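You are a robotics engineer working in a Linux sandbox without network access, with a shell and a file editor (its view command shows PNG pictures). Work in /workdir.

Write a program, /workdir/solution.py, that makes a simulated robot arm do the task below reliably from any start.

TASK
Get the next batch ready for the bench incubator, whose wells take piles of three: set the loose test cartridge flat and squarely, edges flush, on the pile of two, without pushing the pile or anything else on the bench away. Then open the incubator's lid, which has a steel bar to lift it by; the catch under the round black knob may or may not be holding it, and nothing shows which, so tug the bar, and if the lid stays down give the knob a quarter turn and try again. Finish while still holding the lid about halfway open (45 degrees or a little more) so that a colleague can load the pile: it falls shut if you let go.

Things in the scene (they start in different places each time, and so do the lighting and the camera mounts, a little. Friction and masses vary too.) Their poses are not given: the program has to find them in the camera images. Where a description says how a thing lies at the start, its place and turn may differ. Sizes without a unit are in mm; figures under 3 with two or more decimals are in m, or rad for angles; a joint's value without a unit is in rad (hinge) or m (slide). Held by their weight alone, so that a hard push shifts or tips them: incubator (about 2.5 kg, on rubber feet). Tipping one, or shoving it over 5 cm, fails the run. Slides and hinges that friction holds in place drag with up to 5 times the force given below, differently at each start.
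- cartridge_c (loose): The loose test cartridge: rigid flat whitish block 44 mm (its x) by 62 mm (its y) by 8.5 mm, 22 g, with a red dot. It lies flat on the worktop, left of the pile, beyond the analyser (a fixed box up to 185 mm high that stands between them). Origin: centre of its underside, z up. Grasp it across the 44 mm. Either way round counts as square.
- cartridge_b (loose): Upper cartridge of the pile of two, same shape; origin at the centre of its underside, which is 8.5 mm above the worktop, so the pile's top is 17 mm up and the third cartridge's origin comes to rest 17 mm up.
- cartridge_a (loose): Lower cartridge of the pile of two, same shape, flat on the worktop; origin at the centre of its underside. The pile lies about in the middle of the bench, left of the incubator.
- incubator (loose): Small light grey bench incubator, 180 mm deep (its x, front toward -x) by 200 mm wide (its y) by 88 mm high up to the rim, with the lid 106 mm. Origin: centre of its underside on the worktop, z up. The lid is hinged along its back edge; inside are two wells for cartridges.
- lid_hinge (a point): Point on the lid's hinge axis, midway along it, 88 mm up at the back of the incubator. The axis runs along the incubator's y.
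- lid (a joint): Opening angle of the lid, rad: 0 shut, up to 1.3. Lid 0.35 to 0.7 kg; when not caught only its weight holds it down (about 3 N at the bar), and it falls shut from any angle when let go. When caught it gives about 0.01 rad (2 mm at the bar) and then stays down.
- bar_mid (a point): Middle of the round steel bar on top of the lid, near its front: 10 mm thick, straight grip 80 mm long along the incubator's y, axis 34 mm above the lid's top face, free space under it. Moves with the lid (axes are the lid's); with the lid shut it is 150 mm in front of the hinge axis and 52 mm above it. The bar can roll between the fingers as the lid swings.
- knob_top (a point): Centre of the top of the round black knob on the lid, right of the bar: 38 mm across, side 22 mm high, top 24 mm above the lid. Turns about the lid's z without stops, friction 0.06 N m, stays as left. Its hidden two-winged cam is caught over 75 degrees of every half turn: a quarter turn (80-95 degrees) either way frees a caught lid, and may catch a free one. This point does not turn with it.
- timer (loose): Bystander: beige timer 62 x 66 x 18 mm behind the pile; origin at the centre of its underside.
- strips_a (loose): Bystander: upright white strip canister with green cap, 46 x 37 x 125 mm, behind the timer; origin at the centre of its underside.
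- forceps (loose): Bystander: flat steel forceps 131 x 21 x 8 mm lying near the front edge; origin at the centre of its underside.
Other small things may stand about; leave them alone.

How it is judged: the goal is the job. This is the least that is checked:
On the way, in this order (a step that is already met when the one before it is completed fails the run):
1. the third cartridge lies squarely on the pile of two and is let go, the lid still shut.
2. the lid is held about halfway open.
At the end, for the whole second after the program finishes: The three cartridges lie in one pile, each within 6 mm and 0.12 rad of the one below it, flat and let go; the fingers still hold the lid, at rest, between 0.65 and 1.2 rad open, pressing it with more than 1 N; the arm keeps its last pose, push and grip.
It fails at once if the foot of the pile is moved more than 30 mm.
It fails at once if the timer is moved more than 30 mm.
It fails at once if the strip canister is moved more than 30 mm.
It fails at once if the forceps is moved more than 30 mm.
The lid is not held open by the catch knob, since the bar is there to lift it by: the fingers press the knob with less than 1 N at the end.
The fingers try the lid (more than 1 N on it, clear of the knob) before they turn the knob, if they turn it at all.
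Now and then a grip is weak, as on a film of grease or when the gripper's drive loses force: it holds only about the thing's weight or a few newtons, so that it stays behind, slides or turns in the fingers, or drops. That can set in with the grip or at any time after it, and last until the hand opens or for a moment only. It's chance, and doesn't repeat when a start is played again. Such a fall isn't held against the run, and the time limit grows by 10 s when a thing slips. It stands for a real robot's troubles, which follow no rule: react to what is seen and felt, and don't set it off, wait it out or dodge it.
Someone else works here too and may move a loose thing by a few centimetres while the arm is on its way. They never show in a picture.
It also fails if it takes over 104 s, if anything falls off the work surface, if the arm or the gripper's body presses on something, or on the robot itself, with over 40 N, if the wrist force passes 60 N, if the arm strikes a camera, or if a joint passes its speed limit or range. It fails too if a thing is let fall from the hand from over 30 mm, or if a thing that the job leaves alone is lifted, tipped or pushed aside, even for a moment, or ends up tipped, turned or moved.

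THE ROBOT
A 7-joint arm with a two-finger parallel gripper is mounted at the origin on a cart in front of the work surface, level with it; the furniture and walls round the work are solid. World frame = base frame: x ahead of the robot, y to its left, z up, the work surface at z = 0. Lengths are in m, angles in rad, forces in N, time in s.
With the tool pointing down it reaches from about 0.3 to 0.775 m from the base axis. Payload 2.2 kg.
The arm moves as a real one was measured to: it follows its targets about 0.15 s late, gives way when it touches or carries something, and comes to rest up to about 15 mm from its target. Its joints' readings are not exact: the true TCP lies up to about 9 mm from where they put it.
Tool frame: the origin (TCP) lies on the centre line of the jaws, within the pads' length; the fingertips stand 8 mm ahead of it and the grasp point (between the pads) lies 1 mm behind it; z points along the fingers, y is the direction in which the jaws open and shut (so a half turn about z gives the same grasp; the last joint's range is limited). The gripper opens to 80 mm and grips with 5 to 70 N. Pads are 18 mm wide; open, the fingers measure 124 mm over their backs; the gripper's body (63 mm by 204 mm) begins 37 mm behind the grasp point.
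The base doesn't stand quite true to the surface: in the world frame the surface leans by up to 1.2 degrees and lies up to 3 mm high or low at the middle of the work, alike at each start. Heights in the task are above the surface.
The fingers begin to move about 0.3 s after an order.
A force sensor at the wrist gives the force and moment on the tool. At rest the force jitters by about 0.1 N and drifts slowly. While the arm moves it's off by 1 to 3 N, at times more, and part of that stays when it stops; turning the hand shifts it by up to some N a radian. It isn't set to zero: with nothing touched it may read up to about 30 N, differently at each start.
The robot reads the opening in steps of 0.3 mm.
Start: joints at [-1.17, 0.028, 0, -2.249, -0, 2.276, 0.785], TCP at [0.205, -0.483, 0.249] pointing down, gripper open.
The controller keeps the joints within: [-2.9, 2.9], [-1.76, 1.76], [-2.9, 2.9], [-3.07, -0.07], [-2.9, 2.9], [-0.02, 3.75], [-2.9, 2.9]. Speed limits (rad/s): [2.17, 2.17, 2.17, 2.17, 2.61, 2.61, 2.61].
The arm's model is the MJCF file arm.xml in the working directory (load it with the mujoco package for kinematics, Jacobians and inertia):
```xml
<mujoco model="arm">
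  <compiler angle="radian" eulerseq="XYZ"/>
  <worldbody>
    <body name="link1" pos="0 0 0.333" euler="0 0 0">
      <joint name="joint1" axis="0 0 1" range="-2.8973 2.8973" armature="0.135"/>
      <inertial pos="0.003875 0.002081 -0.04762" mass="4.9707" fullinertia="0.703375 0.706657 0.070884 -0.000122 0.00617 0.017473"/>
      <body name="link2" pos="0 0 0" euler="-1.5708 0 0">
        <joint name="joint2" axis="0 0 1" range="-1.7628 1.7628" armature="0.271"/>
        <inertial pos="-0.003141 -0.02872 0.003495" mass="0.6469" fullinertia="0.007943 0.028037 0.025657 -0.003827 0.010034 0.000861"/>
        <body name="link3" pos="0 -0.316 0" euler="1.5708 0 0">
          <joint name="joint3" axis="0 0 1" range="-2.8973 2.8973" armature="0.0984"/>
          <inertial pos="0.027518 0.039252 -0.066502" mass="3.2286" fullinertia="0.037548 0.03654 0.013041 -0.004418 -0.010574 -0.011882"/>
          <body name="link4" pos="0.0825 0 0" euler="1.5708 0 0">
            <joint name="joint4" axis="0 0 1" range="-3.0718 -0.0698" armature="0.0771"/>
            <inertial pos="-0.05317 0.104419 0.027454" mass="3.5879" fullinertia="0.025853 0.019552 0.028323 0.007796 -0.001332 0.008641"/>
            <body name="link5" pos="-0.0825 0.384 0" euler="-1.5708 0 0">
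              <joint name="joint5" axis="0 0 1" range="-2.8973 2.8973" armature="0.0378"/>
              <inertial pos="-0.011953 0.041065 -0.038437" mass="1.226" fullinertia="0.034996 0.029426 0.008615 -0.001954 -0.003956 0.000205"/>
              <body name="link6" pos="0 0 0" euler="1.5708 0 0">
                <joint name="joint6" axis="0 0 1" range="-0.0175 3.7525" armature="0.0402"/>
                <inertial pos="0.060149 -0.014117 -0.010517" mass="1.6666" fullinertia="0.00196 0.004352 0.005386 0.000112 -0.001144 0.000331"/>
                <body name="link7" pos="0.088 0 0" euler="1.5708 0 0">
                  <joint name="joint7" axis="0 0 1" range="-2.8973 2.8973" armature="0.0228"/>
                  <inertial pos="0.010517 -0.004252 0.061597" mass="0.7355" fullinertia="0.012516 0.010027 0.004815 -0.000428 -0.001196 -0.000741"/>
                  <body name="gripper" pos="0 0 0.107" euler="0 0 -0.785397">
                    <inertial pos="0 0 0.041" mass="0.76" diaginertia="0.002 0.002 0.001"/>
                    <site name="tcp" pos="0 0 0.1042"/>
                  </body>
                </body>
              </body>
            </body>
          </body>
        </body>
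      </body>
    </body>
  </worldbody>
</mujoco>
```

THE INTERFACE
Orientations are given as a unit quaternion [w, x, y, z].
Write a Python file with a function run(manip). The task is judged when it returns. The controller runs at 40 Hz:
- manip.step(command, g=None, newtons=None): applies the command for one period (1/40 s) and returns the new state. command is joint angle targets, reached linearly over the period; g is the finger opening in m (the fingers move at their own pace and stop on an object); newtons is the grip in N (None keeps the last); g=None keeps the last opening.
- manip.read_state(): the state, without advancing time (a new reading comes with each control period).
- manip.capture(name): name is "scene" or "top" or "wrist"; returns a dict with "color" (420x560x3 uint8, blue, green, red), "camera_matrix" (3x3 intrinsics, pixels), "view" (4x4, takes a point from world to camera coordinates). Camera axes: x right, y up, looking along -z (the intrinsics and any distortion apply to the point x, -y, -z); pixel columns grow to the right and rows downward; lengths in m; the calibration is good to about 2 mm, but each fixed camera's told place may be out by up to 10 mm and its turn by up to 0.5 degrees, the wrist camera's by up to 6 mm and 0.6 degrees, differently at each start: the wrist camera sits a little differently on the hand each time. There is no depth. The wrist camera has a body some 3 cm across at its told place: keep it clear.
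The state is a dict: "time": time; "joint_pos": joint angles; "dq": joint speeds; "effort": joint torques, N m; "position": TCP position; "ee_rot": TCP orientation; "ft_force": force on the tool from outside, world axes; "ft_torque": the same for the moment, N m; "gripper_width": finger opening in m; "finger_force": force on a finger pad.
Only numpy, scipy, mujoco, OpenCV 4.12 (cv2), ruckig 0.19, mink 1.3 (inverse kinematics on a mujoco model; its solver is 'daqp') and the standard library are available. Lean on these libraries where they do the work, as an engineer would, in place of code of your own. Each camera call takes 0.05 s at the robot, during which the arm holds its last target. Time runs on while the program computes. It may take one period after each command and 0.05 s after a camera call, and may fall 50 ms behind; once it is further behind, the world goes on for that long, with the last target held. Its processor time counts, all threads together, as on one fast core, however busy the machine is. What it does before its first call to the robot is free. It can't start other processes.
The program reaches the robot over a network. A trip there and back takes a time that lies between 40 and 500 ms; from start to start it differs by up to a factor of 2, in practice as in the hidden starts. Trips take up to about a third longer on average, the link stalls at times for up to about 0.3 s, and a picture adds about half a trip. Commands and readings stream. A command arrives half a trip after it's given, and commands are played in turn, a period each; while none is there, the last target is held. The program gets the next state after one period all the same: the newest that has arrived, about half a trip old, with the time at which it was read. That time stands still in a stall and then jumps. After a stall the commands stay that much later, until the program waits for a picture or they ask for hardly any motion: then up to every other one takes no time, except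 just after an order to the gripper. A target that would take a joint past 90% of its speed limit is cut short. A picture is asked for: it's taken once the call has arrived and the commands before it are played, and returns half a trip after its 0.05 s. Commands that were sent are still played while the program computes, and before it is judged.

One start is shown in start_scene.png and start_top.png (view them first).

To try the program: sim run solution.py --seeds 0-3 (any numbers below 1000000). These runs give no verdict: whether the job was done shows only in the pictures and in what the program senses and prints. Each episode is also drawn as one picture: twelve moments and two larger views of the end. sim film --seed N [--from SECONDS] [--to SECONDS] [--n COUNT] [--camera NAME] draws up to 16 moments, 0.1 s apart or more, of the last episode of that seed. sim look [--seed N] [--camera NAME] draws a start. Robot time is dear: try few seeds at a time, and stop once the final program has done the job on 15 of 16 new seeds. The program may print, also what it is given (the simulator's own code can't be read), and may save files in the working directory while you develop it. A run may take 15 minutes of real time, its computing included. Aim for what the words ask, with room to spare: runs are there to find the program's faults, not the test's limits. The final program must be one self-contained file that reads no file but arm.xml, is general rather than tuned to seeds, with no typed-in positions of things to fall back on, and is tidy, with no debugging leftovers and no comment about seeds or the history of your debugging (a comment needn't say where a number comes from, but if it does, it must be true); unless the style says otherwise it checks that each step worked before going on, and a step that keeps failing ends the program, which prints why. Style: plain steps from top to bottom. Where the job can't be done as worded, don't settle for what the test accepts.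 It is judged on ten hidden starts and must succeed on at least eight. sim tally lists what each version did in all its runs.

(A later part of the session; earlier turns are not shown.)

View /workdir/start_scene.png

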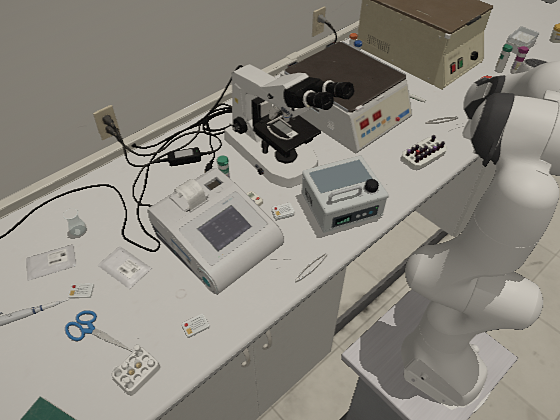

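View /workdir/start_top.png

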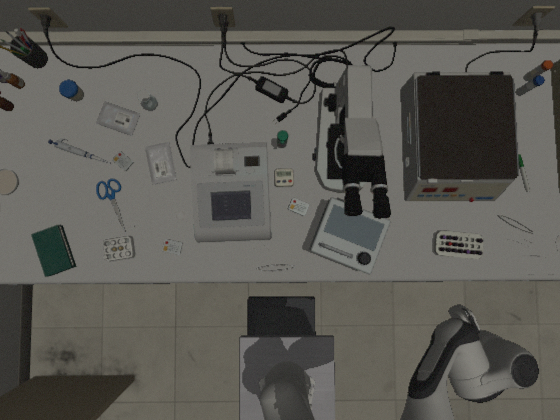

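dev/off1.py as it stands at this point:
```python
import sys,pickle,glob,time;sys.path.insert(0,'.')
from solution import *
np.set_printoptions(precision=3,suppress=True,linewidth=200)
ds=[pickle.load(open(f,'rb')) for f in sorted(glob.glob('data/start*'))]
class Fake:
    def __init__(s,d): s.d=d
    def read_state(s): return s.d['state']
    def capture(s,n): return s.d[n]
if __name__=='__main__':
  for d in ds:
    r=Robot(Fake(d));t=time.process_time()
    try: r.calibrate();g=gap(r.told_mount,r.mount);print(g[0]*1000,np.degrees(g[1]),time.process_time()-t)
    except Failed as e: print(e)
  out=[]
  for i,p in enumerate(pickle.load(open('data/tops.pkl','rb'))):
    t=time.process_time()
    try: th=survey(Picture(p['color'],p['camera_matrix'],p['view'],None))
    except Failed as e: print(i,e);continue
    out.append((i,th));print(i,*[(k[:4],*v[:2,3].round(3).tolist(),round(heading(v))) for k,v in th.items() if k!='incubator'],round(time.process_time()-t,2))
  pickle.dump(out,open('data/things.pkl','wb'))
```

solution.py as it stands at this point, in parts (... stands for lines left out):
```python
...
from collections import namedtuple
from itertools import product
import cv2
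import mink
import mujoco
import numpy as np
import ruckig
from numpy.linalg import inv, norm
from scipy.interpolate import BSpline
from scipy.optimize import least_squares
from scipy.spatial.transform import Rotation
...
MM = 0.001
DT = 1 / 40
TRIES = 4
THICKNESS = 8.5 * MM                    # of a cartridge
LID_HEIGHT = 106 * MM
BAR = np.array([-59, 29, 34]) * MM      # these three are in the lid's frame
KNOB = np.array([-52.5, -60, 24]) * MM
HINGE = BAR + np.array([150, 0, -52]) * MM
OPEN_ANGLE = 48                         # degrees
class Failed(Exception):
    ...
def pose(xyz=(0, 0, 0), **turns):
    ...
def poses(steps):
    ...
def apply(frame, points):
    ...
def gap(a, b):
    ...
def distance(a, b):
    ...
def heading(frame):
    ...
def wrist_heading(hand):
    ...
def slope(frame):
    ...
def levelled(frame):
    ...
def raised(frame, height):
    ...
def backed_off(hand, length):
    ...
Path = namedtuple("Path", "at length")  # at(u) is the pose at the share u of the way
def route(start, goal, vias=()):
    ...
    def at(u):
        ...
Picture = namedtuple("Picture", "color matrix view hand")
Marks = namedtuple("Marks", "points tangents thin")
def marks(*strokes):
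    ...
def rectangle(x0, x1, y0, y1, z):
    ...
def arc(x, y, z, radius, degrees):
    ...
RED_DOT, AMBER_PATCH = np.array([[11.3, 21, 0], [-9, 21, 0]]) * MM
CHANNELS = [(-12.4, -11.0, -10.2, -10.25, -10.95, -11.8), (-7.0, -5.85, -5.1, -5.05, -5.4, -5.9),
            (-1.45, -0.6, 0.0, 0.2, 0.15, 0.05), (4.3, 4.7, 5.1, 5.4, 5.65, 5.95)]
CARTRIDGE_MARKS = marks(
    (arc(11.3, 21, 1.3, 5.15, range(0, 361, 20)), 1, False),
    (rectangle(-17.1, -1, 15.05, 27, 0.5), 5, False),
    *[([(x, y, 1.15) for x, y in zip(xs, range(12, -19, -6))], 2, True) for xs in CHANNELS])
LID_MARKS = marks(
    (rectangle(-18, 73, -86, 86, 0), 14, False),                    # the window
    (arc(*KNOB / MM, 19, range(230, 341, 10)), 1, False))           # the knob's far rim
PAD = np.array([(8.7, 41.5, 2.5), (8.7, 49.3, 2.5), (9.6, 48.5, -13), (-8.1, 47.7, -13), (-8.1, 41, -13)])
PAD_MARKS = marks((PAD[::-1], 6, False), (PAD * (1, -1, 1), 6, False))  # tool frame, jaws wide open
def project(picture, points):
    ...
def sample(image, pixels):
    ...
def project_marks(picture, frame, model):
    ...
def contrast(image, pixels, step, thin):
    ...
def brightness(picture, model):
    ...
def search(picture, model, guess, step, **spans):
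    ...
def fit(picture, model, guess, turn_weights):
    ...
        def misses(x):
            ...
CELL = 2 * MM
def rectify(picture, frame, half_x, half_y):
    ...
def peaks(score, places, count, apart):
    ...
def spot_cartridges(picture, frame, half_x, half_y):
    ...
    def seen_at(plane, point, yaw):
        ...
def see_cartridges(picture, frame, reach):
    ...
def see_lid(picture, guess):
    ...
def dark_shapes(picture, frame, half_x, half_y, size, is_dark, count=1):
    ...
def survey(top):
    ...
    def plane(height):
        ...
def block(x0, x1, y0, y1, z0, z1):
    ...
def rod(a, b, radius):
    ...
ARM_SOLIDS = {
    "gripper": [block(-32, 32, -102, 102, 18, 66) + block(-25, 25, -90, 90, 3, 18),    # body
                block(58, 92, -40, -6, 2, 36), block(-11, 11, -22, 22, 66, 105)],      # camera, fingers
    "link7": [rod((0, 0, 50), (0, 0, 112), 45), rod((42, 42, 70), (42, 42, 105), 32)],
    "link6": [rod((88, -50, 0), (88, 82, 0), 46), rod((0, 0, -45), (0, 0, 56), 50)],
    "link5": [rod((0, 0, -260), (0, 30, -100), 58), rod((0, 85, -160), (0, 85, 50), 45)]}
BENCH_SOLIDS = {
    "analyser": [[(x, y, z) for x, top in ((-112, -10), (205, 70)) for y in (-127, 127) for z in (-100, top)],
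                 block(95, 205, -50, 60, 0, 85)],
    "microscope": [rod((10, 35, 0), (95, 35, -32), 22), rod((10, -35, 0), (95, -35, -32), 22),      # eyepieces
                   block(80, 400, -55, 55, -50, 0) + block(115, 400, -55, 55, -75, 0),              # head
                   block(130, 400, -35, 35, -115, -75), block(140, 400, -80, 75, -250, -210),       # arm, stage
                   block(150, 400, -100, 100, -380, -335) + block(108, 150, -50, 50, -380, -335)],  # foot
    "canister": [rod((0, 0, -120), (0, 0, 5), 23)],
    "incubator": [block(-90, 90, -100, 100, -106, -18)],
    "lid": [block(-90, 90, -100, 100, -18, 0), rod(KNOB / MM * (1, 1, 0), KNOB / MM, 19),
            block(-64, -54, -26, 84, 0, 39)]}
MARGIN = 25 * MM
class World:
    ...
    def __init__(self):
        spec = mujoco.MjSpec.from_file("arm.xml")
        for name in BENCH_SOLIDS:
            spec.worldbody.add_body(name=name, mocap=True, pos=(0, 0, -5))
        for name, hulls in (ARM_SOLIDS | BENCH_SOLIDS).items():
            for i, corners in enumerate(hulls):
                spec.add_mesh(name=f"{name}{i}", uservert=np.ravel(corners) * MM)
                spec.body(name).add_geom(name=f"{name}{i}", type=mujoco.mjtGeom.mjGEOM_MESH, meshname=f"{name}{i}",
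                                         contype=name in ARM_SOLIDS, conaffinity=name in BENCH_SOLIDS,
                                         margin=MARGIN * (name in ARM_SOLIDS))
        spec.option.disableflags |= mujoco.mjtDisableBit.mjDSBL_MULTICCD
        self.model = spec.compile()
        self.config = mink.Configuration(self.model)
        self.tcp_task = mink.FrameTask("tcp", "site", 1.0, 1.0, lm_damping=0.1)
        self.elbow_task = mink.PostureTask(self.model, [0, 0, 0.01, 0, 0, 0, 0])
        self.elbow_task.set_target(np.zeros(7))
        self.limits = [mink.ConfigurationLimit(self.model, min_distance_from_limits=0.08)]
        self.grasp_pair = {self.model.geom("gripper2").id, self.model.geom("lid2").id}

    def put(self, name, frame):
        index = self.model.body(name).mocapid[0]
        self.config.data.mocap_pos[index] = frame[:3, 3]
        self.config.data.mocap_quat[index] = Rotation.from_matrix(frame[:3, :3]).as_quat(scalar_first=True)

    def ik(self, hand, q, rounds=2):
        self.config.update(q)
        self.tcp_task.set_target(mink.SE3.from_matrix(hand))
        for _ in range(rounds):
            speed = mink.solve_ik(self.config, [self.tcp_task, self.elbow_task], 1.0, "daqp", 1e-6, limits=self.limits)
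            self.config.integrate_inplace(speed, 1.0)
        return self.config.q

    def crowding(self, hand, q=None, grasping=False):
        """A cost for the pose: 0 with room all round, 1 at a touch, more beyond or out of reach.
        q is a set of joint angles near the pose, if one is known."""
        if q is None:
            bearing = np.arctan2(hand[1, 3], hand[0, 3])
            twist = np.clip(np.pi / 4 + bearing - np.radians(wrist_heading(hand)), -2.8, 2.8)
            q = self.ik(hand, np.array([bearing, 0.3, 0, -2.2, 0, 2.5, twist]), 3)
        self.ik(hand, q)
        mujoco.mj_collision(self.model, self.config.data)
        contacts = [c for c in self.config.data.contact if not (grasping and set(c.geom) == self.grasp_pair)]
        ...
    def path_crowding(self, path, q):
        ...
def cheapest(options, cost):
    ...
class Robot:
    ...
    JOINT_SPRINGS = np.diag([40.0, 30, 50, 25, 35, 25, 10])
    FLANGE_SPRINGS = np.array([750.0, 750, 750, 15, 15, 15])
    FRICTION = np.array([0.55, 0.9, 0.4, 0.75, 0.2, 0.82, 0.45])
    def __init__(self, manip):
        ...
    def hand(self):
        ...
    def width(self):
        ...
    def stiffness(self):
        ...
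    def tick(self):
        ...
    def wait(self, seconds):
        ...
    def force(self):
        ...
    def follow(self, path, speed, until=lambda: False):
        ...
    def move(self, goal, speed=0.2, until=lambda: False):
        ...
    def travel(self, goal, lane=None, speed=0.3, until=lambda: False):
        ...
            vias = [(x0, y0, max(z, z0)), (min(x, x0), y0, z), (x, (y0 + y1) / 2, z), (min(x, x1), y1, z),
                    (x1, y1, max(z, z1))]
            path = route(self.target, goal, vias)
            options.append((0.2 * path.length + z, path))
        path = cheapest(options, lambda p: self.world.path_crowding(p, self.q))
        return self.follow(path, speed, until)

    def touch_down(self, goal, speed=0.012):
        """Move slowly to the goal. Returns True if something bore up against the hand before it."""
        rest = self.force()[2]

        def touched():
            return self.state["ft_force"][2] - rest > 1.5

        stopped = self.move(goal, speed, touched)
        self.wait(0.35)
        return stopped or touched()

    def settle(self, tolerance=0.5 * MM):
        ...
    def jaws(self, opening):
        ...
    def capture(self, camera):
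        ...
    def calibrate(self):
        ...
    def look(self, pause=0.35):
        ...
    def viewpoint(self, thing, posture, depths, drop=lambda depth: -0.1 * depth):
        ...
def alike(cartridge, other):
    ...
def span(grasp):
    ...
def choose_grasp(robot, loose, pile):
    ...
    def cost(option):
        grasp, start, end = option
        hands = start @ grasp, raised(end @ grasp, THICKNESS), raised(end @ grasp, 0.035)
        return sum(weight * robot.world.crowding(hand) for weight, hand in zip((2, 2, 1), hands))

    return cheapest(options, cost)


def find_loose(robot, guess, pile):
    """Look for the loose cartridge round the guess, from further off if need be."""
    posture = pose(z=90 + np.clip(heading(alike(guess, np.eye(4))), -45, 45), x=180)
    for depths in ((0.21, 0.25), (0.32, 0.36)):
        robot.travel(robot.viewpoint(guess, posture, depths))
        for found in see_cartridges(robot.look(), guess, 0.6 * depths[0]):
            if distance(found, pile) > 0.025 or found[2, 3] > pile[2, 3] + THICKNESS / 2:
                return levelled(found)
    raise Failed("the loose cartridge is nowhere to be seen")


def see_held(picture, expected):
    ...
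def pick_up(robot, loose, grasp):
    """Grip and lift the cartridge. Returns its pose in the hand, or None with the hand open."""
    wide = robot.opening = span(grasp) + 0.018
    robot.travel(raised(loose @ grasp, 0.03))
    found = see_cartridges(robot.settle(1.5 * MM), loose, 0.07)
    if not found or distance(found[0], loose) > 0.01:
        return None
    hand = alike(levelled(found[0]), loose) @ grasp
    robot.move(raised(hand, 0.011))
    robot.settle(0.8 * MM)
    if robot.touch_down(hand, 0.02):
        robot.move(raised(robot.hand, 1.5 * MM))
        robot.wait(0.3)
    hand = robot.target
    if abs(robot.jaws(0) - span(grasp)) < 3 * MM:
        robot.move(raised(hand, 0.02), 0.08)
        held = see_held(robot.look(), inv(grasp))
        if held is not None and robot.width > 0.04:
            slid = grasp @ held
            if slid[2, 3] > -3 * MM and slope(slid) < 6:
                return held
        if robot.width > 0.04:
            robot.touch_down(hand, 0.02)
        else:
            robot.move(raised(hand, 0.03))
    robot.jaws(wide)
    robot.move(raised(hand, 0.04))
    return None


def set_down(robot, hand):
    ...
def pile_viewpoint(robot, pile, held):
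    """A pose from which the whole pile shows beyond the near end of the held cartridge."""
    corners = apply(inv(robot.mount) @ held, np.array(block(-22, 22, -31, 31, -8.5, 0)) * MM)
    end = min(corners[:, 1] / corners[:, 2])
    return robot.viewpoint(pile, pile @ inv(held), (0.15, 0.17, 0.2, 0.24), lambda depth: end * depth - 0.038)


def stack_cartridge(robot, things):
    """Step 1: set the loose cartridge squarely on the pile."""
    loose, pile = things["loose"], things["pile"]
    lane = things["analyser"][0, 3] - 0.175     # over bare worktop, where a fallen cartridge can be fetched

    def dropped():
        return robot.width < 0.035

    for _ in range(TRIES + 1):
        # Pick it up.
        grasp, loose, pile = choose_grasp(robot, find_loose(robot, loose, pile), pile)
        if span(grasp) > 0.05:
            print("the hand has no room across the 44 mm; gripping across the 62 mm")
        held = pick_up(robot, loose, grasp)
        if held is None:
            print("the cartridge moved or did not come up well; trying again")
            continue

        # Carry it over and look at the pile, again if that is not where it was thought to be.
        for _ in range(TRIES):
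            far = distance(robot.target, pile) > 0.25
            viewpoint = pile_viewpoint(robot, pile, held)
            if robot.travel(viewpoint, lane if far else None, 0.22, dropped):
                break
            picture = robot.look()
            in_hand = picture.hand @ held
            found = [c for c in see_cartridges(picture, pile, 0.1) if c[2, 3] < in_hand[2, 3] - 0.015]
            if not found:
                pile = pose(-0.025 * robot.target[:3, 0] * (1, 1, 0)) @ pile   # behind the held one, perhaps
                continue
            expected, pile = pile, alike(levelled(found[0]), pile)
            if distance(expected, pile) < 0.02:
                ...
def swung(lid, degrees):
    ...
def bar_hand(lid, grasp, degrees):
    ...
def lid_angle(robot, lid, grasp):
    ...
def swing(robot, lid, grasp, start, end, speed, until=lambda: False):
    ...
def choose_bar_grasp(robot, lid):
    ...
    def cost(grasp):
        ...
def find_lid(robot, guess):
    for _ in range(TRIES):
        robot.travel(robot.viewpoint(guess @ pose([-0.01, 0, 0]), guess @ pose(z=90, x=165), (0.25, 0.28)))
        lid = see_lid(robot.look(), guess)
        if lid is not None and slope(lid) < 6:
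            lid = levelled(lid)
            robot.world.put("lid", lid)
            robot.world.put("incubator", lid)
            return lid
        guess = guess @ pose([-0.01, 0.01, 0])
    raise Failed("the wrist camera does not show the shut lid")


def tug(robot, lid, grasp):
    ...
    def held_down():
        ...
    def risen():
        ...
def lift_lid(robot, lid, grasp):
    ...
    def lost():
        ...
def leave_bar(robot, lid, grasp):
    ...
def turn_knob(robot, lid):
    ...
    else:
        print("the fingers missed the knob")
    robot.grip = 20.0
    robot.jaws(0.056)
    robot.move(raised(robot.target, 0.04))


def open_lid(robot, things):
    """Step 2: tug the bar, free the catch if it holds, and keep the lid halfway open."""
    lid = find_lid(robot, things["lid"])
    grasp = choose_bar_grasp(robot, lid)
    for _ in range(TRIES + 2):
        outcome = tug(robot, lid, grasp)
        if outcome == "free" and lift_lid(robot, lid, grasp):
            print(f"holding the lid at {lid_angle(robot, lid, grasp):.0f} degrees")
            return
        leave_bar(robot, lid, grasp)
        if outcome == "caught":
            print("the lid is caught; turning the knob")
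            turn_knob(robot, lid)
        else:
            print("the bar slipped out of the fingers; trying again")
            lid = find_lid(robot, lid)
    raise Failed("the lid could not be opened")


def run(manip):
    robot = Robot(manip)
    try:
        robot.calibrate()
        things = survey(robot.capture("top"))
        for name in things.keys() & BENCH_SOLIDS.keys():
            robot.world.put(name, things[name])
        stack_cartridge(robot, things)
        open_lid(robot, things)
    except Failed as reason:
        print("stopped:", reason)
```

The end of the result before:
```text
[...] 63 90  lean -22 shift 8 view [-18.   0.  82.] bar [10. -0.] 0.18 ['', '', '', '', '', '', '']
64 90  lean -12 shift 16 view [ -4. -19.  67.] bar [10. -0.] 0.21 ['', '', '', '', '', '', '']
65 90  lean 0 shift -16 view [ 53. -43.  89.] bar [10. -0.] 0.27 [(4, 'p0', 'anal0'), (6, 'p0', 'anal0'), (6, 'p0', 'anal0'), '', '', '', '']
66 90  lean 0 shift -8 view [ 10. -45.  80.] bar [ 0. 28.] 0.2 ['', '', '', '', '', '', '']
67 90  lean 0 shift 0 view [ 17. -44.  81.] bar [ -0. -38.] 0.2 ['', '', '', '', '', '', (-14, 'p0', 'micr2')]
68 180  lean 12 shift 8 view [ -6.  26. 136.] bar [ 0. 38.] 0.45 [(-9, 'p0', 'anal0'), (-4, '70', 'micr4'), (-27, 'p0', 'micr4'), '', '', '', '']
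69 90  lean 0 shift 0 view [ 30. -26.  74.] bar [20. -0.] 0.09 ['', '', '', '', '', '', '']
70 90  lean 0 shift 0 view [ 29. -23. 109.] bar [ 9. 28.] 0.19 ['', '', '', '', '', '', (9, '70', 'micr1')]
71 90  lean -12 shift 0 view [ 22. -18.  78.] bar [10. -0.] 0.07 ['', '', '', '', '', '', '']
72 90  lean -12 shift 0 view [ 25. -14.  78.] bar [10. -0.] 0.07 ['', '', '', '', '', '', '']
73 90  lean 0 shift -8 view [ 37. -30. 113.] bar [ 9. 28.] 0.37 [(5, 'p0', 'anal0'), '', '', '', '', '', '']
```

```bash
cd /workdir; python3 - <<'E'
s=open('solution.py').read()
def rep(a,b,n=1):
    global s
    assert s.count(a)==1,(s.count(a),a)
    s=s.replace(a,b)
rep('''    def put(self, name, frame):
        index = self.model.body(name).mocapid[0]
        self.config.data.mocap_pos[index] = frame[:3, 3]
        self.config.data.mocap_quat[index] = Rotation.from_matrix(frame[:3, :3]).as_quat(scalar_first=True)
''','''    def put(self, name, frame):
        self.things[name] = frame
        if name in BENCH_SOLIDS:
            index = self.model.body(name).mocapid[0]
            self.config.data.mocap_pos[index] = frame[:3, 3]
            self.config.data.mocap_quat[index] = Rotation.from_matrix(frame[:3, :3]).as_quat(scalar_first=True)

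    def sighted(self, name, frame):
        """Take a pose from the wrist camera. A small difference is an error of the top camera's,
        which the other things share; a large one means that this thing was moved."""
        shift = gap(self.things[name], frame)[0] * (1, 1, 0)
        if name not in self.seen_close and norm(shift) < 18 * MM:
            for other in self.things.keys() - self.seen_close:
                self.put(other, pose(shift) @ self.things[other])
        self.seen_close.add(name)
        self.put(name, frame)
        return frame
''')
rep('''        self.grasp_pair = {''','''        self.things, self.seen_close = {}, set()
        self.grasp_pair = {''')
rep('''def find_loose(robot, guess, pile):
    """Look for the loose cartridge round the guess, from further off if need be."""
''','''def find_loose(robot, guess):
    """Look for the loose cartridge round the guess, from further off if need be."""
    pile = robot.world.things["pile"]
''')
rep("                return levelled(found)\n","                return robot.world.sighted(\"loose\", levelled(found))\n")
rep('''def stack_cartridge(robot, things):
    """Step 1: set the loose cartridge squarely on the pile."""
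    loose, pile = things["loose"], things["pile"]
''','''def stack_cartridge(robot):
    """Step 1: set the loose cartridge squarely on the pile."""
    things = robot.world.things
    loose = things["loose"]
''')
rep('''        grasp, loose, pile = choose_grasp(robot, find_loose(robot, loose, pile), pile)
''','''        loose = find_loose(robot, loose)
        grasp, loose, pile = choose_grasp(robot, loose, things["pile"])
''')
rep("pile, alike(levelled(found[0]), pile)\n","pile, robot.world.sighted(\"pile\", alike(levelled(found[0]), pile))\n")
rep('''            lid = levelled(lid)
            robot.world.put("lid", lid)
''','''            lid = robot.world.sighted("lid", levelled(lid))
''')
rep("def open_lid(robot, things):","def open_lid(robot):")
rep('find_lid(robot, things["lid"])','find_lid(robot, robot.world.things["lid"])')
rep('''        things = survey(robot.capture("top"))
        for name in things.keys() & BENCH_SOLIDS.keys():
            robot.world.put(name, things[name])
        stack_cartridge(robot, things)
        open_lid(robot, things)
''','''        for name, frame in survey(robot.capture("top")).items():
            robot.world.put(name, frame)
        stack_cartridge(robot)
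        open_lid(robot)
''')
open('solution.py','w').write(s)
E
cat > dev/wrap.py <<'E'

# ---- dev logging
import pickle as _pk, time as _tm, traceback as _tb
np.set_printoptions(precision=1,suppress=True,linewidth=200)
_L=dict(states=[],pics=[],events=[]);_R=[]
def _f(v):
    if isinstance(v,np.ndarray) and v.shape==(4,4): return '[%s %s]'%(v[:3,3]*1000,Rotation.from_matrix(v[:3,:3]).as_euler('xyz',degrees=True))
    if isinstance(v,(list,tuple)) and not isinstance(v,Picture): return ' '.join(map(_f,v))
    if isinstance(v,dict): return ' '.join(k+_f(x) for k,x in v.items() if k in('loose','pile','lid'))
    return '' if isinstance(v,Picture) else str(round(v,4) if isinstance(v,float) else v)
def _spy(o,n):
    get=(lambda:o[n]) if isinstance(o,dict) else (lambda:getattr(o,n));f=get()
    def g(*a,**k):
        r=f(*a,**k);R=_R[0];e=gap(R.target,R.hand)
        x=''
        if n in('settle','touch_down','jaws','tug','lift_lid'): x='err %s %s F %s w %.1f ff %.1f'%(e[0]*1000,e[1]*1000,R.state['ft_force']-_L.get('f0',0),R.width*1000,R.state['finger_force'])
        if n=='settle': _L['f0']=R.state['ft_force'].copy();x+=' trim %s'%R.trim
        if n=='calibrate': x=_f(inv(R.told_mount)@R.mount)
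        line='%5.1f p%d %s %s %s'%(R.state['time'],len(_L['pics'])-1,n,_f(r) if r is not None or not x else '',x);_L['events'].append(line);return r
    if isinstance(o,dict): o[n]=g
    else: setattr(o,n,g)
for _n in 'survey see_cartridges see_held see_lid choose_grasp choose_bar_grasp tug lift_lid turn_knob pick_up'.split(): _spy(globals(),_n)
for _n in 'settle touch_down jaws calibrate travel'.split(): _spy(Robot,_n)
_i=Robot.__init__;_t=Robot.tick;_lk=Robot.look;_c=Robot.capture
def _init(s,m): _R.append(s);_i(s,m)
def _tick(s): _t(s);_L['states'].append((s.state,s.target[:3,3].copy(),s.q.copy(),s.opening))
def _cap(s,n): p=_c(s,n);_L['pics'].append(tuple(p));return p
def _look(s,*a): p=_lk(s,*a);_L['pics'][-1]=tuple(p);return p
Robot.__init__=_init;Robot.tick=_tick;Robot.capture=_cap;Robot.look=_look
_run=run
def run(manip):
    try: _run(manip)
    except Exception: print(_tb.format_exc())
    finally:
        n='data/run_%d'%(_tm.time()*1000);_L['mount']=_R[0].mount;_pk.dump(_L,open(n+'.pkl','wb'));open(n+'.txt','w').write('\n'.join(_L['events'])+'\n');print('log',n)
E
cat > dev/go.sh <<'E'
cd /workdir; cat solution.py dev/wrap.py $3 > dev/logged.py; sim run dev/logged.py --seeds $1 > dev/out.txt 2>&1
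while IFS= read -r l; do echo "$l"; if [ -n "$2" ]; then f=$(echo "$l" | grep -o 'data/run_[0-9]*'); [ -n "$f" ] && cat $f.txt; fi; done < dev/out.txt; true
E
bash dev/go.sh 0 v
```

```text
seed 0: ran (43.13 s, 0.92 s of it while the program computed)
  peaks (forces smoothed over 0.04 s; joint_speed as a share of its limit): {'wrist_N': 7.4, 'joint_speed': 0.58}
  printed:
    cartridge on the pile: off by [-0.8  2.1  0.7] mm, -0.4 degrees
    holding the lid at 48 degrees
    log data/run_1799220671955
  0.2 p0 calibrate  [[-1.3  1.8  2.3] [ 0.7  0.2 -0.6]]
  0.5 p1 survey loose[[494.  396.    8.5] [ 0.  0. 10.]] pile[[426.  12.  17.] [0. 0. 0.]] lid[[ 487.4 -240.8  106. ] [  0.    0.  -30.3]] 
  5.3 p1 travel False 
  5.9 p2 see_cartridges [[492.4 394.8   9.3] [0.6 0.4 3.9]] 
  5.9 p2 choose_grasp [[-0.  -8.   2.7] [180. -12.  90.]] [[492.4 394.8   9.3] [0.  0.  3.9]] [[424.4  10.8  17. ] [0. 0. 0.]] 
  7.0 p2 travel False 
  9.2 p5 settle  err [-0.3 -0.5  0.3] [-0.9  1.2 -0.1] F [  1.9   2.6 -13.7] w 61.9 ff 0.0 trim [-0.1 -1.9 -0.9  0.4  0.7  0.   0.1]
  9.2 p5 see_cartridges [[491.2 394.8  12.3] [-0.2 -0.1  4. ]] 
 10.4 p6 settle  err [-0.4 -0.5  0.5] [-0.9 -0.  -0.5] F [ 0.1 -0.2 -0.1] w 61.9 ff 0.0 trim [-0.1 -1.9 -0.9  0.4  0.7  0.   0.1]
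 11.7 p6 touch_down False err [-1.1 -1.2  0.8] [-1.8  2.4 -0.1] F [-0.1  0.4  0.3] w 61.9 ff 0.0
 12.6 p6 jaws 0.0436 err [-0.8 -1.   1. ] [-1.3  1.8 -0.2] F [ 0.1  0.3 -0. ] w 43.6 ff 20.0
 13.8 p7 see_cartridges [[490.1 397.2  32.4] [-0.  -0.6  3.7]] 
 13.8 p7 see_held [[8.3 0.4 4.8] [168.    0.   90.1]] 
 13.8 p7 pick_up [[8.3 0.4 4.8] [168.    0.   90.1]] 
 17.0 p7 travel False 
 17.6 p8 see_cartridges [[426.9   8.1  21.5] [ 0.3  3.9 -0.7]] 
 19.3 p9 see_cartridges [[425.2   6.9  56. ] [-0.3 -1.1 -0.5]] 
 19.3 p9 see_held [[8.2 0.5 5.1] [168.   -0.   89.9]] 
 21.9 p12 settle  err [-0.   0.  -0.1] [-0.4 -0.1  0.7] F [-0.3  0.5 -0.4] w 43.6 ff 20.0 trim [ 0.2 -1.1  0.1  0.1  0.6  0.2  0.1]
 21.9 p12 see_cartridges [[426.8   8.2  38.1] [-0.3 -1.1 -0.7]] 
 21.9 p12 see_held [[8.3 0.5 4.9] [168.  -0.  90.]] 
 23.6 p12 touch_down True err [-0.8 -0.1  2.9] [ 0.8 -1.8 -1.2] F [-0.6 -0.2  3.7] w 43.6 ff 20.0
 24.5 p12 jaws 0.0557 err [-0.7 -0.1  0.3] [-0.7 -0.  -0.4] F [-0.  -0.4  0.6] w 55.7 ff 0.0
 26.8 p13 see_cartridges [[426.1  10.3  30.6] [-0.5  4.3 -1.1]] 
 28.4 p13 travel False 
 29.2 p14 see_lid [[ 488.8 -240.7  120. ] [  0.2  -1.5 -30.1]] 
 29.2 p14 choose_bar_grasp [[-58.8   9.3  33. ] [169.7 -14.8  92.7]] 
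 30.7 p14 travel False 
 33.7 p17 settle  err [-0.2  0.1  0.2] [ 0.6 -0.2 -0.2] F [-0.6  1.   0.3] w 36.0 ff 0.0 trim [-0.2 -1.2 -0.5  0.1  0.6  0.   0. ]
 34.7 p17 jaws 0.0093 err [-0.5  0.3  0. ] [2.2 0.9 0.2] F [-2.4  1.   4. ] w 9.3 ff 20.0
 37.0 p17 tug free err [-3.4  1.8 -7.6] [10.7  4.3 -3.9] F [-1.4  0.3 -4.4] w 9.3 ff 20.0
 41.7 p17 lift_lid True err [-7.   2.1  2. ] [15.8 -3.5 -3.2] F [-6.4  0.6  3.2] w 8.7 ff 20.0
seed 0 drawn, picture: /workdir/pics/film_17_0.png
1 run
```

View /workdir/pics/film_17_0.png

```bash
cd /workdir; cat > dev/show.py <<'E'
import sys,pickle,glob,cv2,numpy as np
f=sorted(glob.glob('data/run_*.pkl'))[int(sys.argv[1])] if len(sys.argv[1])<5 else 'data/run_%s.pkl'%sys.argv[1]
L=pickle.load(open(f,'rb'));im=[cv2.convertScaleAbs(L['pics'][int(i)][0],alpha=1.4) for i in sys.argv[2:]]
im+=[im[0]*0]*(-len(im)%3);cv2.imwrite('a.png',np.vstack([np.hstack(im[i:i+3]) for i in range(0,len(im),3)]))
E
cat > dev/trace.py <<'E'
import sys,pickle,glob,numpy as np
np.set_printoptions(precision=1,suppress=True,linewidth=200)
f=sorted(glob.glob('data/run_*.pkl'))[int(sys.argv[1])] if len(sys.argv[1])<5 else 'data/run_%s.pkl'%sys.argv[1]
S=[s for s in pickle.load(open(f,'rb'))['states'] if float(sys.argv[2])<=s[0]['time']<=float(sys.argv[3])]
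for s,p,q,o in S[::int(sys.argv[4])]: print('%.2f'%s['time'],p*1000,(s['position']-p)*1000,s['ft_force']-S[0][0]['ft_force'],'%.1f %.1f'%(s['gripper_width']*1000,s['finger_force']))
E
python3 dev/show.py -1 2 5 7 8 12 13 14 17; python3 dev/trace.py -1 33.6 42 8
```

View /workdir/a.png

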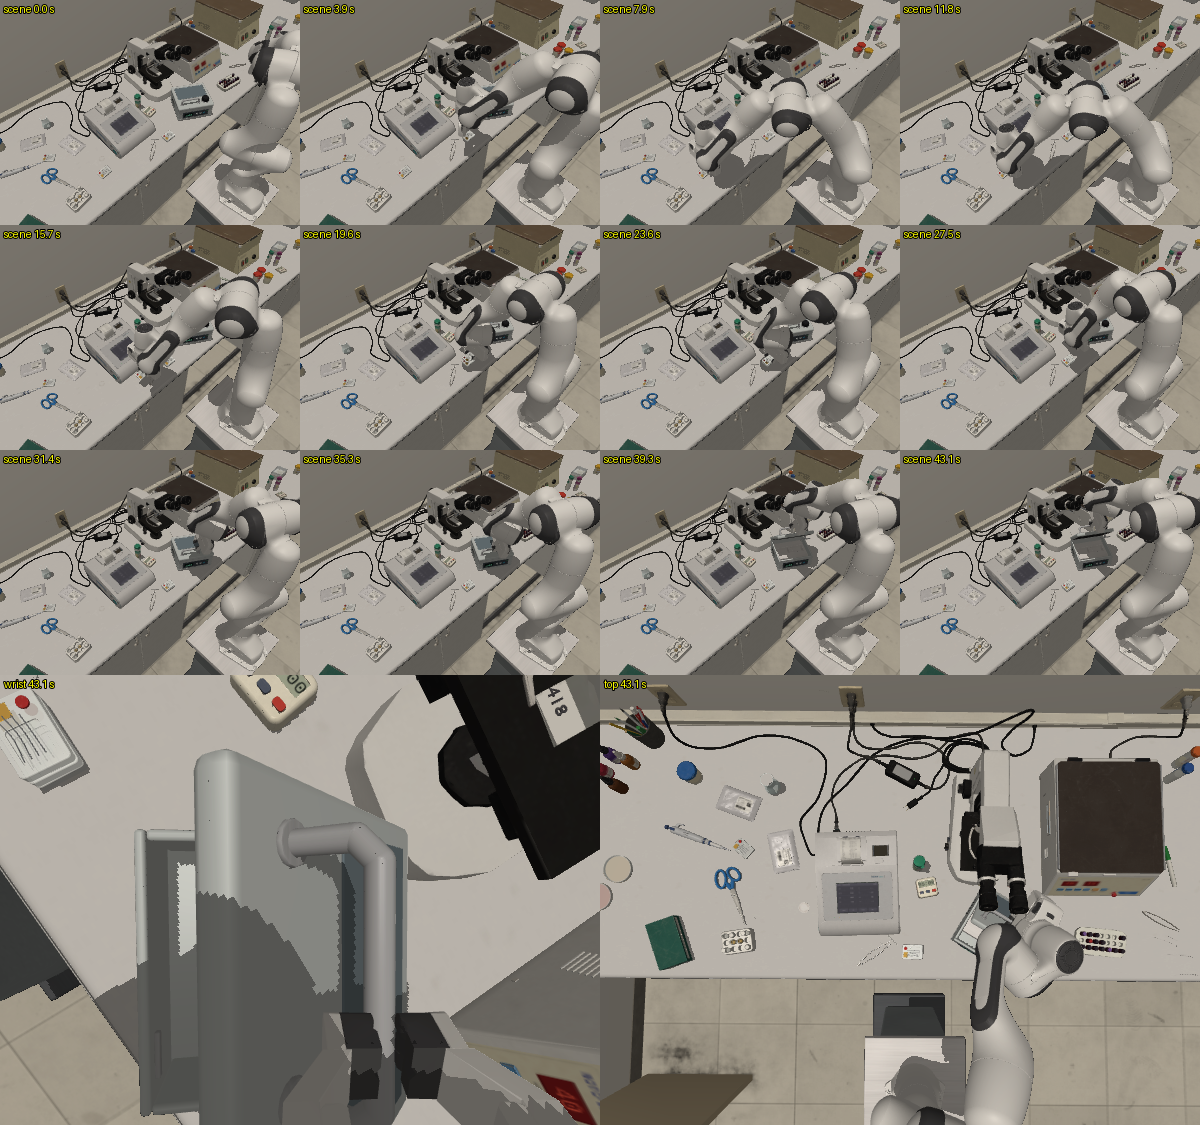

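```text
33.68 [ 442.6 -203.2  153. ] [-0.2  0.   0.2] [0. 0. 0.] 36.0 0.0
33.88 [ 442.6 -203.2  153. ] [-0.2  0.1  0.2] [-0.1 -0.1  0. ] 36.0 0.0
34.08 [ 442.6 -203.2  153. ] [-0.2  0.   0.2] [ 0.1 -0.1  0.1] 36.0 0.0
34.28 [ 442.6 -203.2  153. ] [-0.2  0.1  0.2] [-0.1 -0.   0.1] 33.2 0.0
34.47 [ 442.6 -203.2  153. ] [-0.2  0.   0.2] [ 0.  -0.1 -0.1] 16.3 0.0
34.68 [ 442.6 -203.2  153. ] [-0.5  0.3  0. ] [-2.3  0.9  4.1] 9.3 20.0
34.89 [ 443.  -203.4  154.3] [-0.9  0.5 -1.2] [-2.4  1.1  4.1] 9.3 20.0
35.08 [ 443.5 -203.7  156. ] [-1.4  0.8 -2.8] [-1.4  0.2  0.8] 9.3 20.0
35.28 [ 444.  -204.   157.6] [-1.9  1.1 -4.5] [-0.7  0.  -1.5] 9.3 20.0
35.49 [ 444.6 -204.4  159.3] [-2.4  1.4 -6.1] [ 0.1 -0.5 -3.7] 9.3 20.0
35.69 [ 445.1 -204.7  161. ] [-2.9  1.6 -7.6] [-0.2 -0.4 -4.7] 9.3 20.0
35.89 [ 445.7 -205.   162.6] [-3.3  1.8 -8.6] [-1.2 -0.5 -4.4] 9.3 20.0
36.08 [ 446.3 -205.4  164.3] [-3.5  1.9 -8.7] [-1.  -0.3 -4.4] 9.3 20.0
36.27 [ 447.  -205.8  165.9] [-3.7  2.  -9. ] [-0.9 -0.3 -5. ] 9.3 20.0
36.49 [ 447.6 -206.1  167.6] [-3.9  2.1 -9.2] [-1.2 -0.5 -5.4] 9.3 20.0
36.68 [ 448.2 -206.5  169.2] [-4.1  2.2 -9.5] [-1.3 -0.4 -5.8] 9.3 20.0
36.89 [ 448.2 -206.5  169.2] [-3.6  1.9 -8.1] [-1.2 -0.3 -5.6] 9.3 20.0
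37.09 [ 448.4 -206.6  169.6] [-3.5  1.9 -7.6] [-0.9 -0.5 -5.5] 9.3 20.0
37.29 [ 451.9 -208.6  177.6] [ -7.    3.9 -15.5] [-1.1 -0.4 -5.5] 9.3 20.0
37.49 [ 457.2 -211.7  187.9] [-11.3   6.3 -23.1] [-3.2 -0.7 -5.7] 9.3 20.0
37.67 [ 463.2 -215.1  197.7] [-13.4   7.5 -22.8] [-3.7 -0.5 -4.5] 9.3 20.0
37.89 [ 469.7 -218.9  206.9] [-14.3   7.8 -19.5] [-3.9 -0.4 -3.5] 9.3 20.0
38.09 [ 476.9 -223.1  215.6] [-16.2   8.8 -18.7] [-4.3  0.  -2.7] 9.3 20.0
38.29 [ 484.6 -227.6  223.6] [-18.    9.7 -17.6] [-7.5  2.2 -1.6] 9.3 20.0
38.49 [ 492.8 -232.3  230.9] [-18.9  10.  -14.8] [-4.3 -0.  -2.9] 9.0 20.0
38.69 [ 501.4 -237.3  237.5] [-20.   10.4 -12.7] [-5.   0.3 -2.3] 9.0 20.0
38.89 [ 510.5 -242.6  243.3] [-21.1  10.9 -10.6] [-6.1 -0.1 -0.2] 9.0 20.0
39.08 [ 517.8 -246.8  247.2] [-20.2  10.1  -7.5] [-6.   0.8 -0.7] 9.0 20.0
39.29 [ 518.3 -247.1  247.5] [-11.4   4.8  -1.1] [-6.  -0.1  1.4] 9.0 20.0
39.48 [ 518.3 -247.1  247.5] [-7.1  2.3  1.4] [-6.7  0.2  3.2] 8.7 20.0
39.68 [ 518.3 -247.1  247.5] [-7.1  2.2  1.4] [-6.3  0.3  3.3] 8.7 20.0
39.89 [ 518.3 -247.1  247.5] [-7.1  2.2  1.4] [-6.4  0.3  3.1] 8.7 20.0
40.09 [ 518.5 -247.2  247.6] [-7.3  2.3  1.3] [-6.4  0.3  3. ] 8.7 20.0
40.29 [ 522.3 -249.4  249.4] [-11.1   4.5  -0.5] [-6.4  0.4  3. ] 8.7 20.0
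40.49 [ 523.1 -249.9  249.7] [-10.8   4.4  -0.1] [-5.6  0.1  1.9] 8.7 20.0
40.69 [ 523.1 -249.9  249.7] [-7.5  2.4  1.7] [-6.4 -0.   4.5] 8.7 20.0
40.89 [ 523.1 -249.9  249.7] [-7.   2.1  2. ] [-6.5  0.5  3.4] 8.7 20.0
41.09 [ 523.1 -249.9  249.7] [-7.   2.1  2. ] [-6.6  0.1  3.5] 8.7 20.0
41.29 [ 523.1 -249.9  249.7] [-7.   2.1  2. ] [-6.5  0.3  3.5] 8.7 20.0
41.49 [ 523.1 -249.9  249.7] [-7.   2.1  2. ] [-6.5  0.3  3.4] 8.7 20.0
41.69 [ 523.1 -249.9  249.7] [-7.   2.1  2. ] [-6.5  0.3  3.5] 8.7 20.0
```

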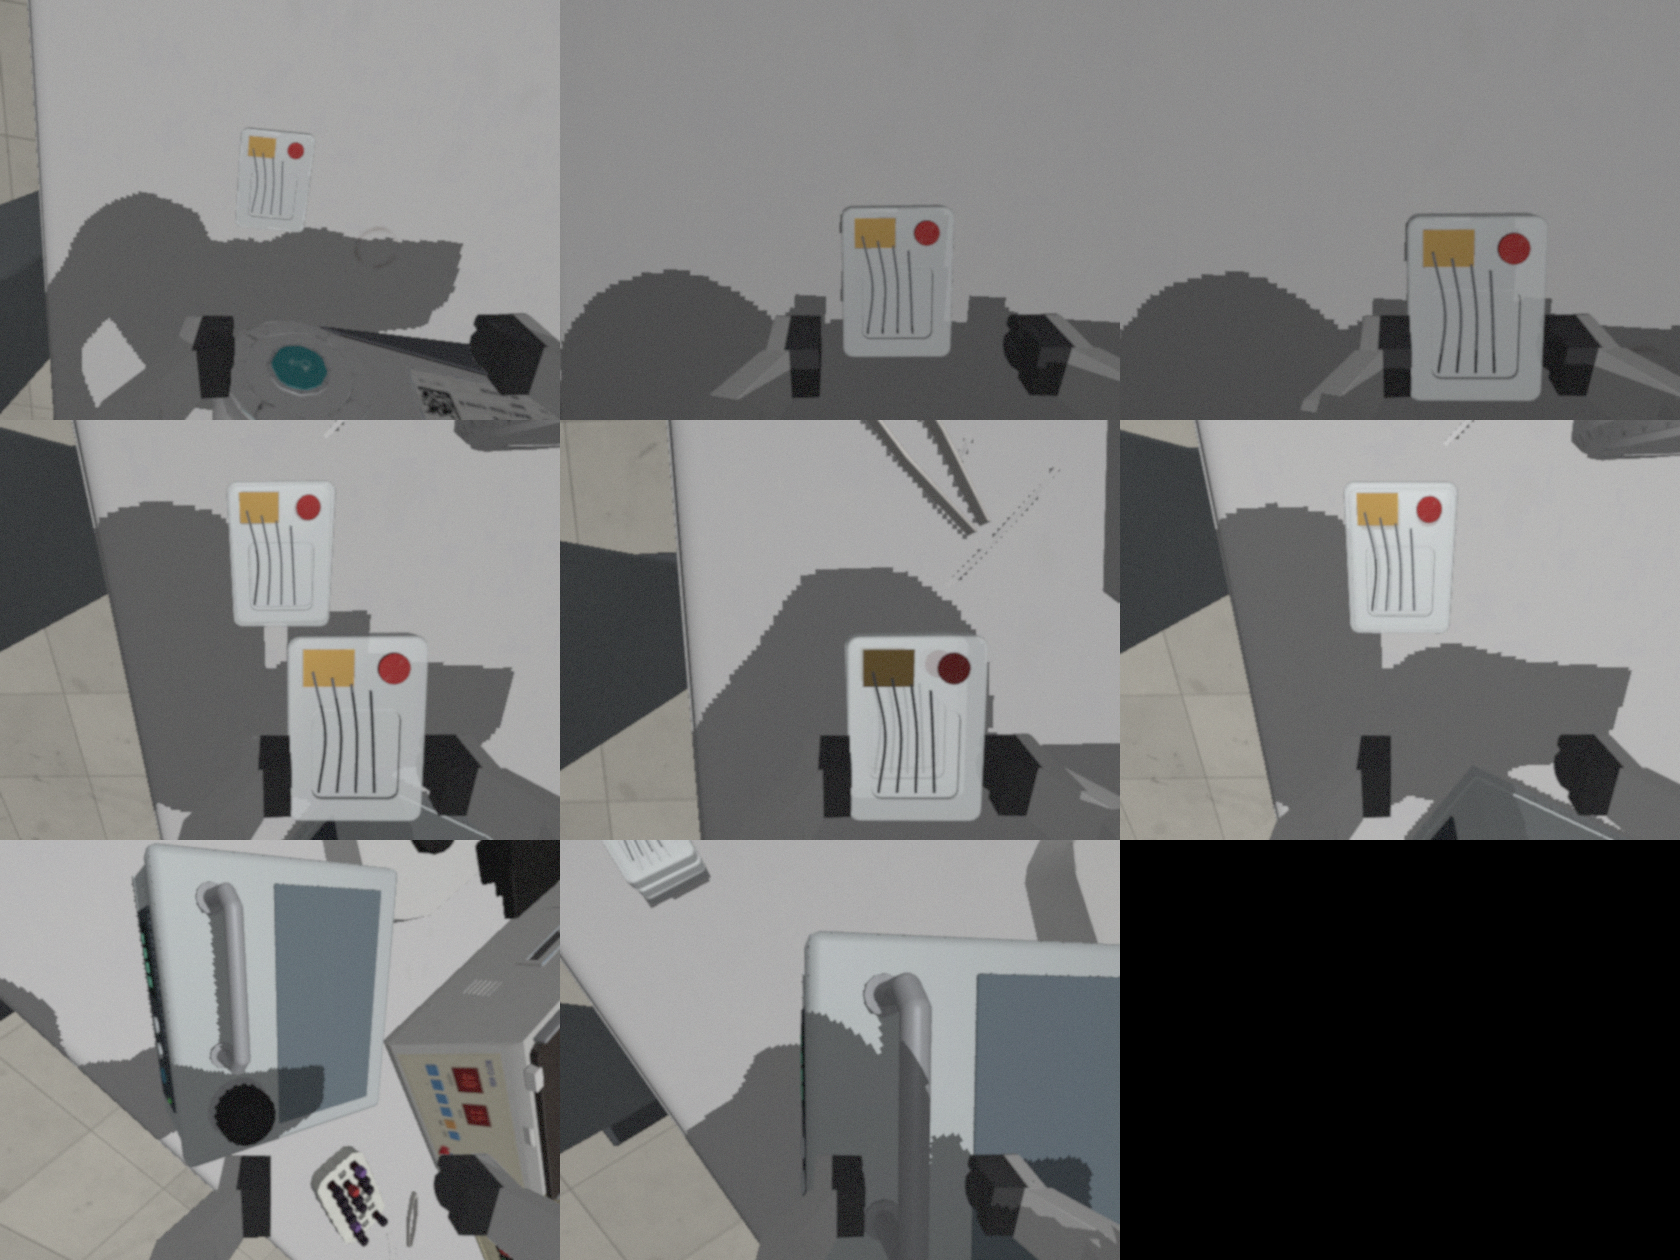

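```bash
cd /workdir; cat > dev/meas6.py <<'E'
import sys;sys.path.insert(0,'dev')
from off1 import *
import solution as S
L=pickle.load(open(sorted(glob.glob('data/run_*.pkl'))[0],'rb'));M0=pickle.load(open('data/he.pkl','rb'))[0];_,p2=pickle.load(open('data/survey2.pkl','rb'))
P=[Picture(*L['pics'][14])]+[Picture(p2[i]['color'],p2[i]['camera_matrix'],inv(L['mount'])@M0@p2[i]['view'],0) for i in (3,4)]
g=pose([.4888,-.2407,.115],z=-30);ims=[]
for p in P:
    for x1,y in ((73,86),(73,88),(74,88),(74,90),(72,88),(76,88)):
        m=marks((rectangle(-18,x1,-y,y,0),14,False));n=see_lid(p,g)
        if n is None: n=g
        f=fit(p,m,n,(1,1,0))
        if f is None: print(x1,y,None);continue
        print(x1,y,f[:3,3]*1000,Rotation.from_matrix(f[:3,:3]).as_euler('xyz',degrees=True))
        if (x1,y)==(74,88): F=f
    X,Y=np.meshgrid(np.arange(-.1,.1,.0004),np.arange(.11,-.11,-.0004))
    im=cv2.convertScaleAbs(sample(p.color,project(p,apply(F,np.dstack([X,Y,X*0])))),alpha=1.4);im[::25,::3]=(0,0,255);im[::3,::25]=(0,0,255);ims.append(im)
cv2.imwrite('a.png',np.hstack(ims))
# near view: triangulate the window's front left corner
def ray(p,u):
    v=np.linalg.solve(p.matrix,[*u,1])*[1,-1,-1];C=inv(p.view);return C[:3,3],C[:3,:3]@v/norm(v)
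def corner(p,u): return cv2.cornerSubPix(p.color[...,2].copy(),np.float32([[u]]),(5,5),(-1,-1),(3,30,.01))[0,0]
Q=Picture(*L['pics'][17]);rs=[ray(Q,corner(Q,(417,134))),ray(P[0],corner(P[0],(274,44)))]
A=sum(np.eye(3)-np.outer(v,v) for o,v in rs);print(np.linalg.solve(A,sum((np.eye(3)-np.outer(v,v))@o for o,v in rs)),np.degrees(np.arccos(rs[0][1]@rs[1][1])))
E
python3 dev/meas6.py
```

View /workdir/a.png

```text
73 86 [ 488.996 -240.666  119.742] [  0.042  -1.635 -30.248]
73 88 [ 491.124 -243.456  114.524] [  0.142  -3.3   -30.202]
74 88 [ 490.842 -243.297  114.854] [  0.135  -2.466 -30.192]
74 90 [ 493.094 -246.077  109.45 ] [  0.135  -4.225 -30.216]
72 88 [ 491.434 -243.625  114.157] [  0.133  -4.183 -30.215]
76 88 [ 490.504 -242.938  115.195] [ -0.081  -1.054 -30.325]
73 86 [ 488.098 -248.137  118.317] [ -0.807  -2.148 -31.064]
73 88 [ 489.186 -250.571  112.305] [ -0.463  -4.643 -30.863]
74 88 [ 489.058 -250.382  112.565] [ -0.599  -3.411 -30.941]
74 90 [ 490.144 -252.782  106.527] [ -0.318  -6.02  -30.791]
72 88 [ 489.298 -250.749  112.075] [ -0.318  -5.955 -30.794]
76 88 [ 488.814 -249.963  113.054] [ -0.951  -1.208 -31.149]
73 86 [ 489.333 -241.479  119.743] [  0.015  -1.545 -30.295]
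73 88 [ 491.336 -244.678  115.811] [  0.139  -2.739 -30.196]
74 88 [ 491.115 -244.536  115.979] [  0.112  -2.146 -30.209]
74 90 [ 493.225 -247.742  111.923] [  0.153  -3.387 -30.186]
72 88 [ 491.575 -244.833  115.629] [  0.158  -3.356 -30.183]
76 88 [ 490.877 -244.228  116.09 ] [ -0.111  -1.12  -30.423]
[ 0.515 -0.16   0.12 ] 2.945897987588473
```

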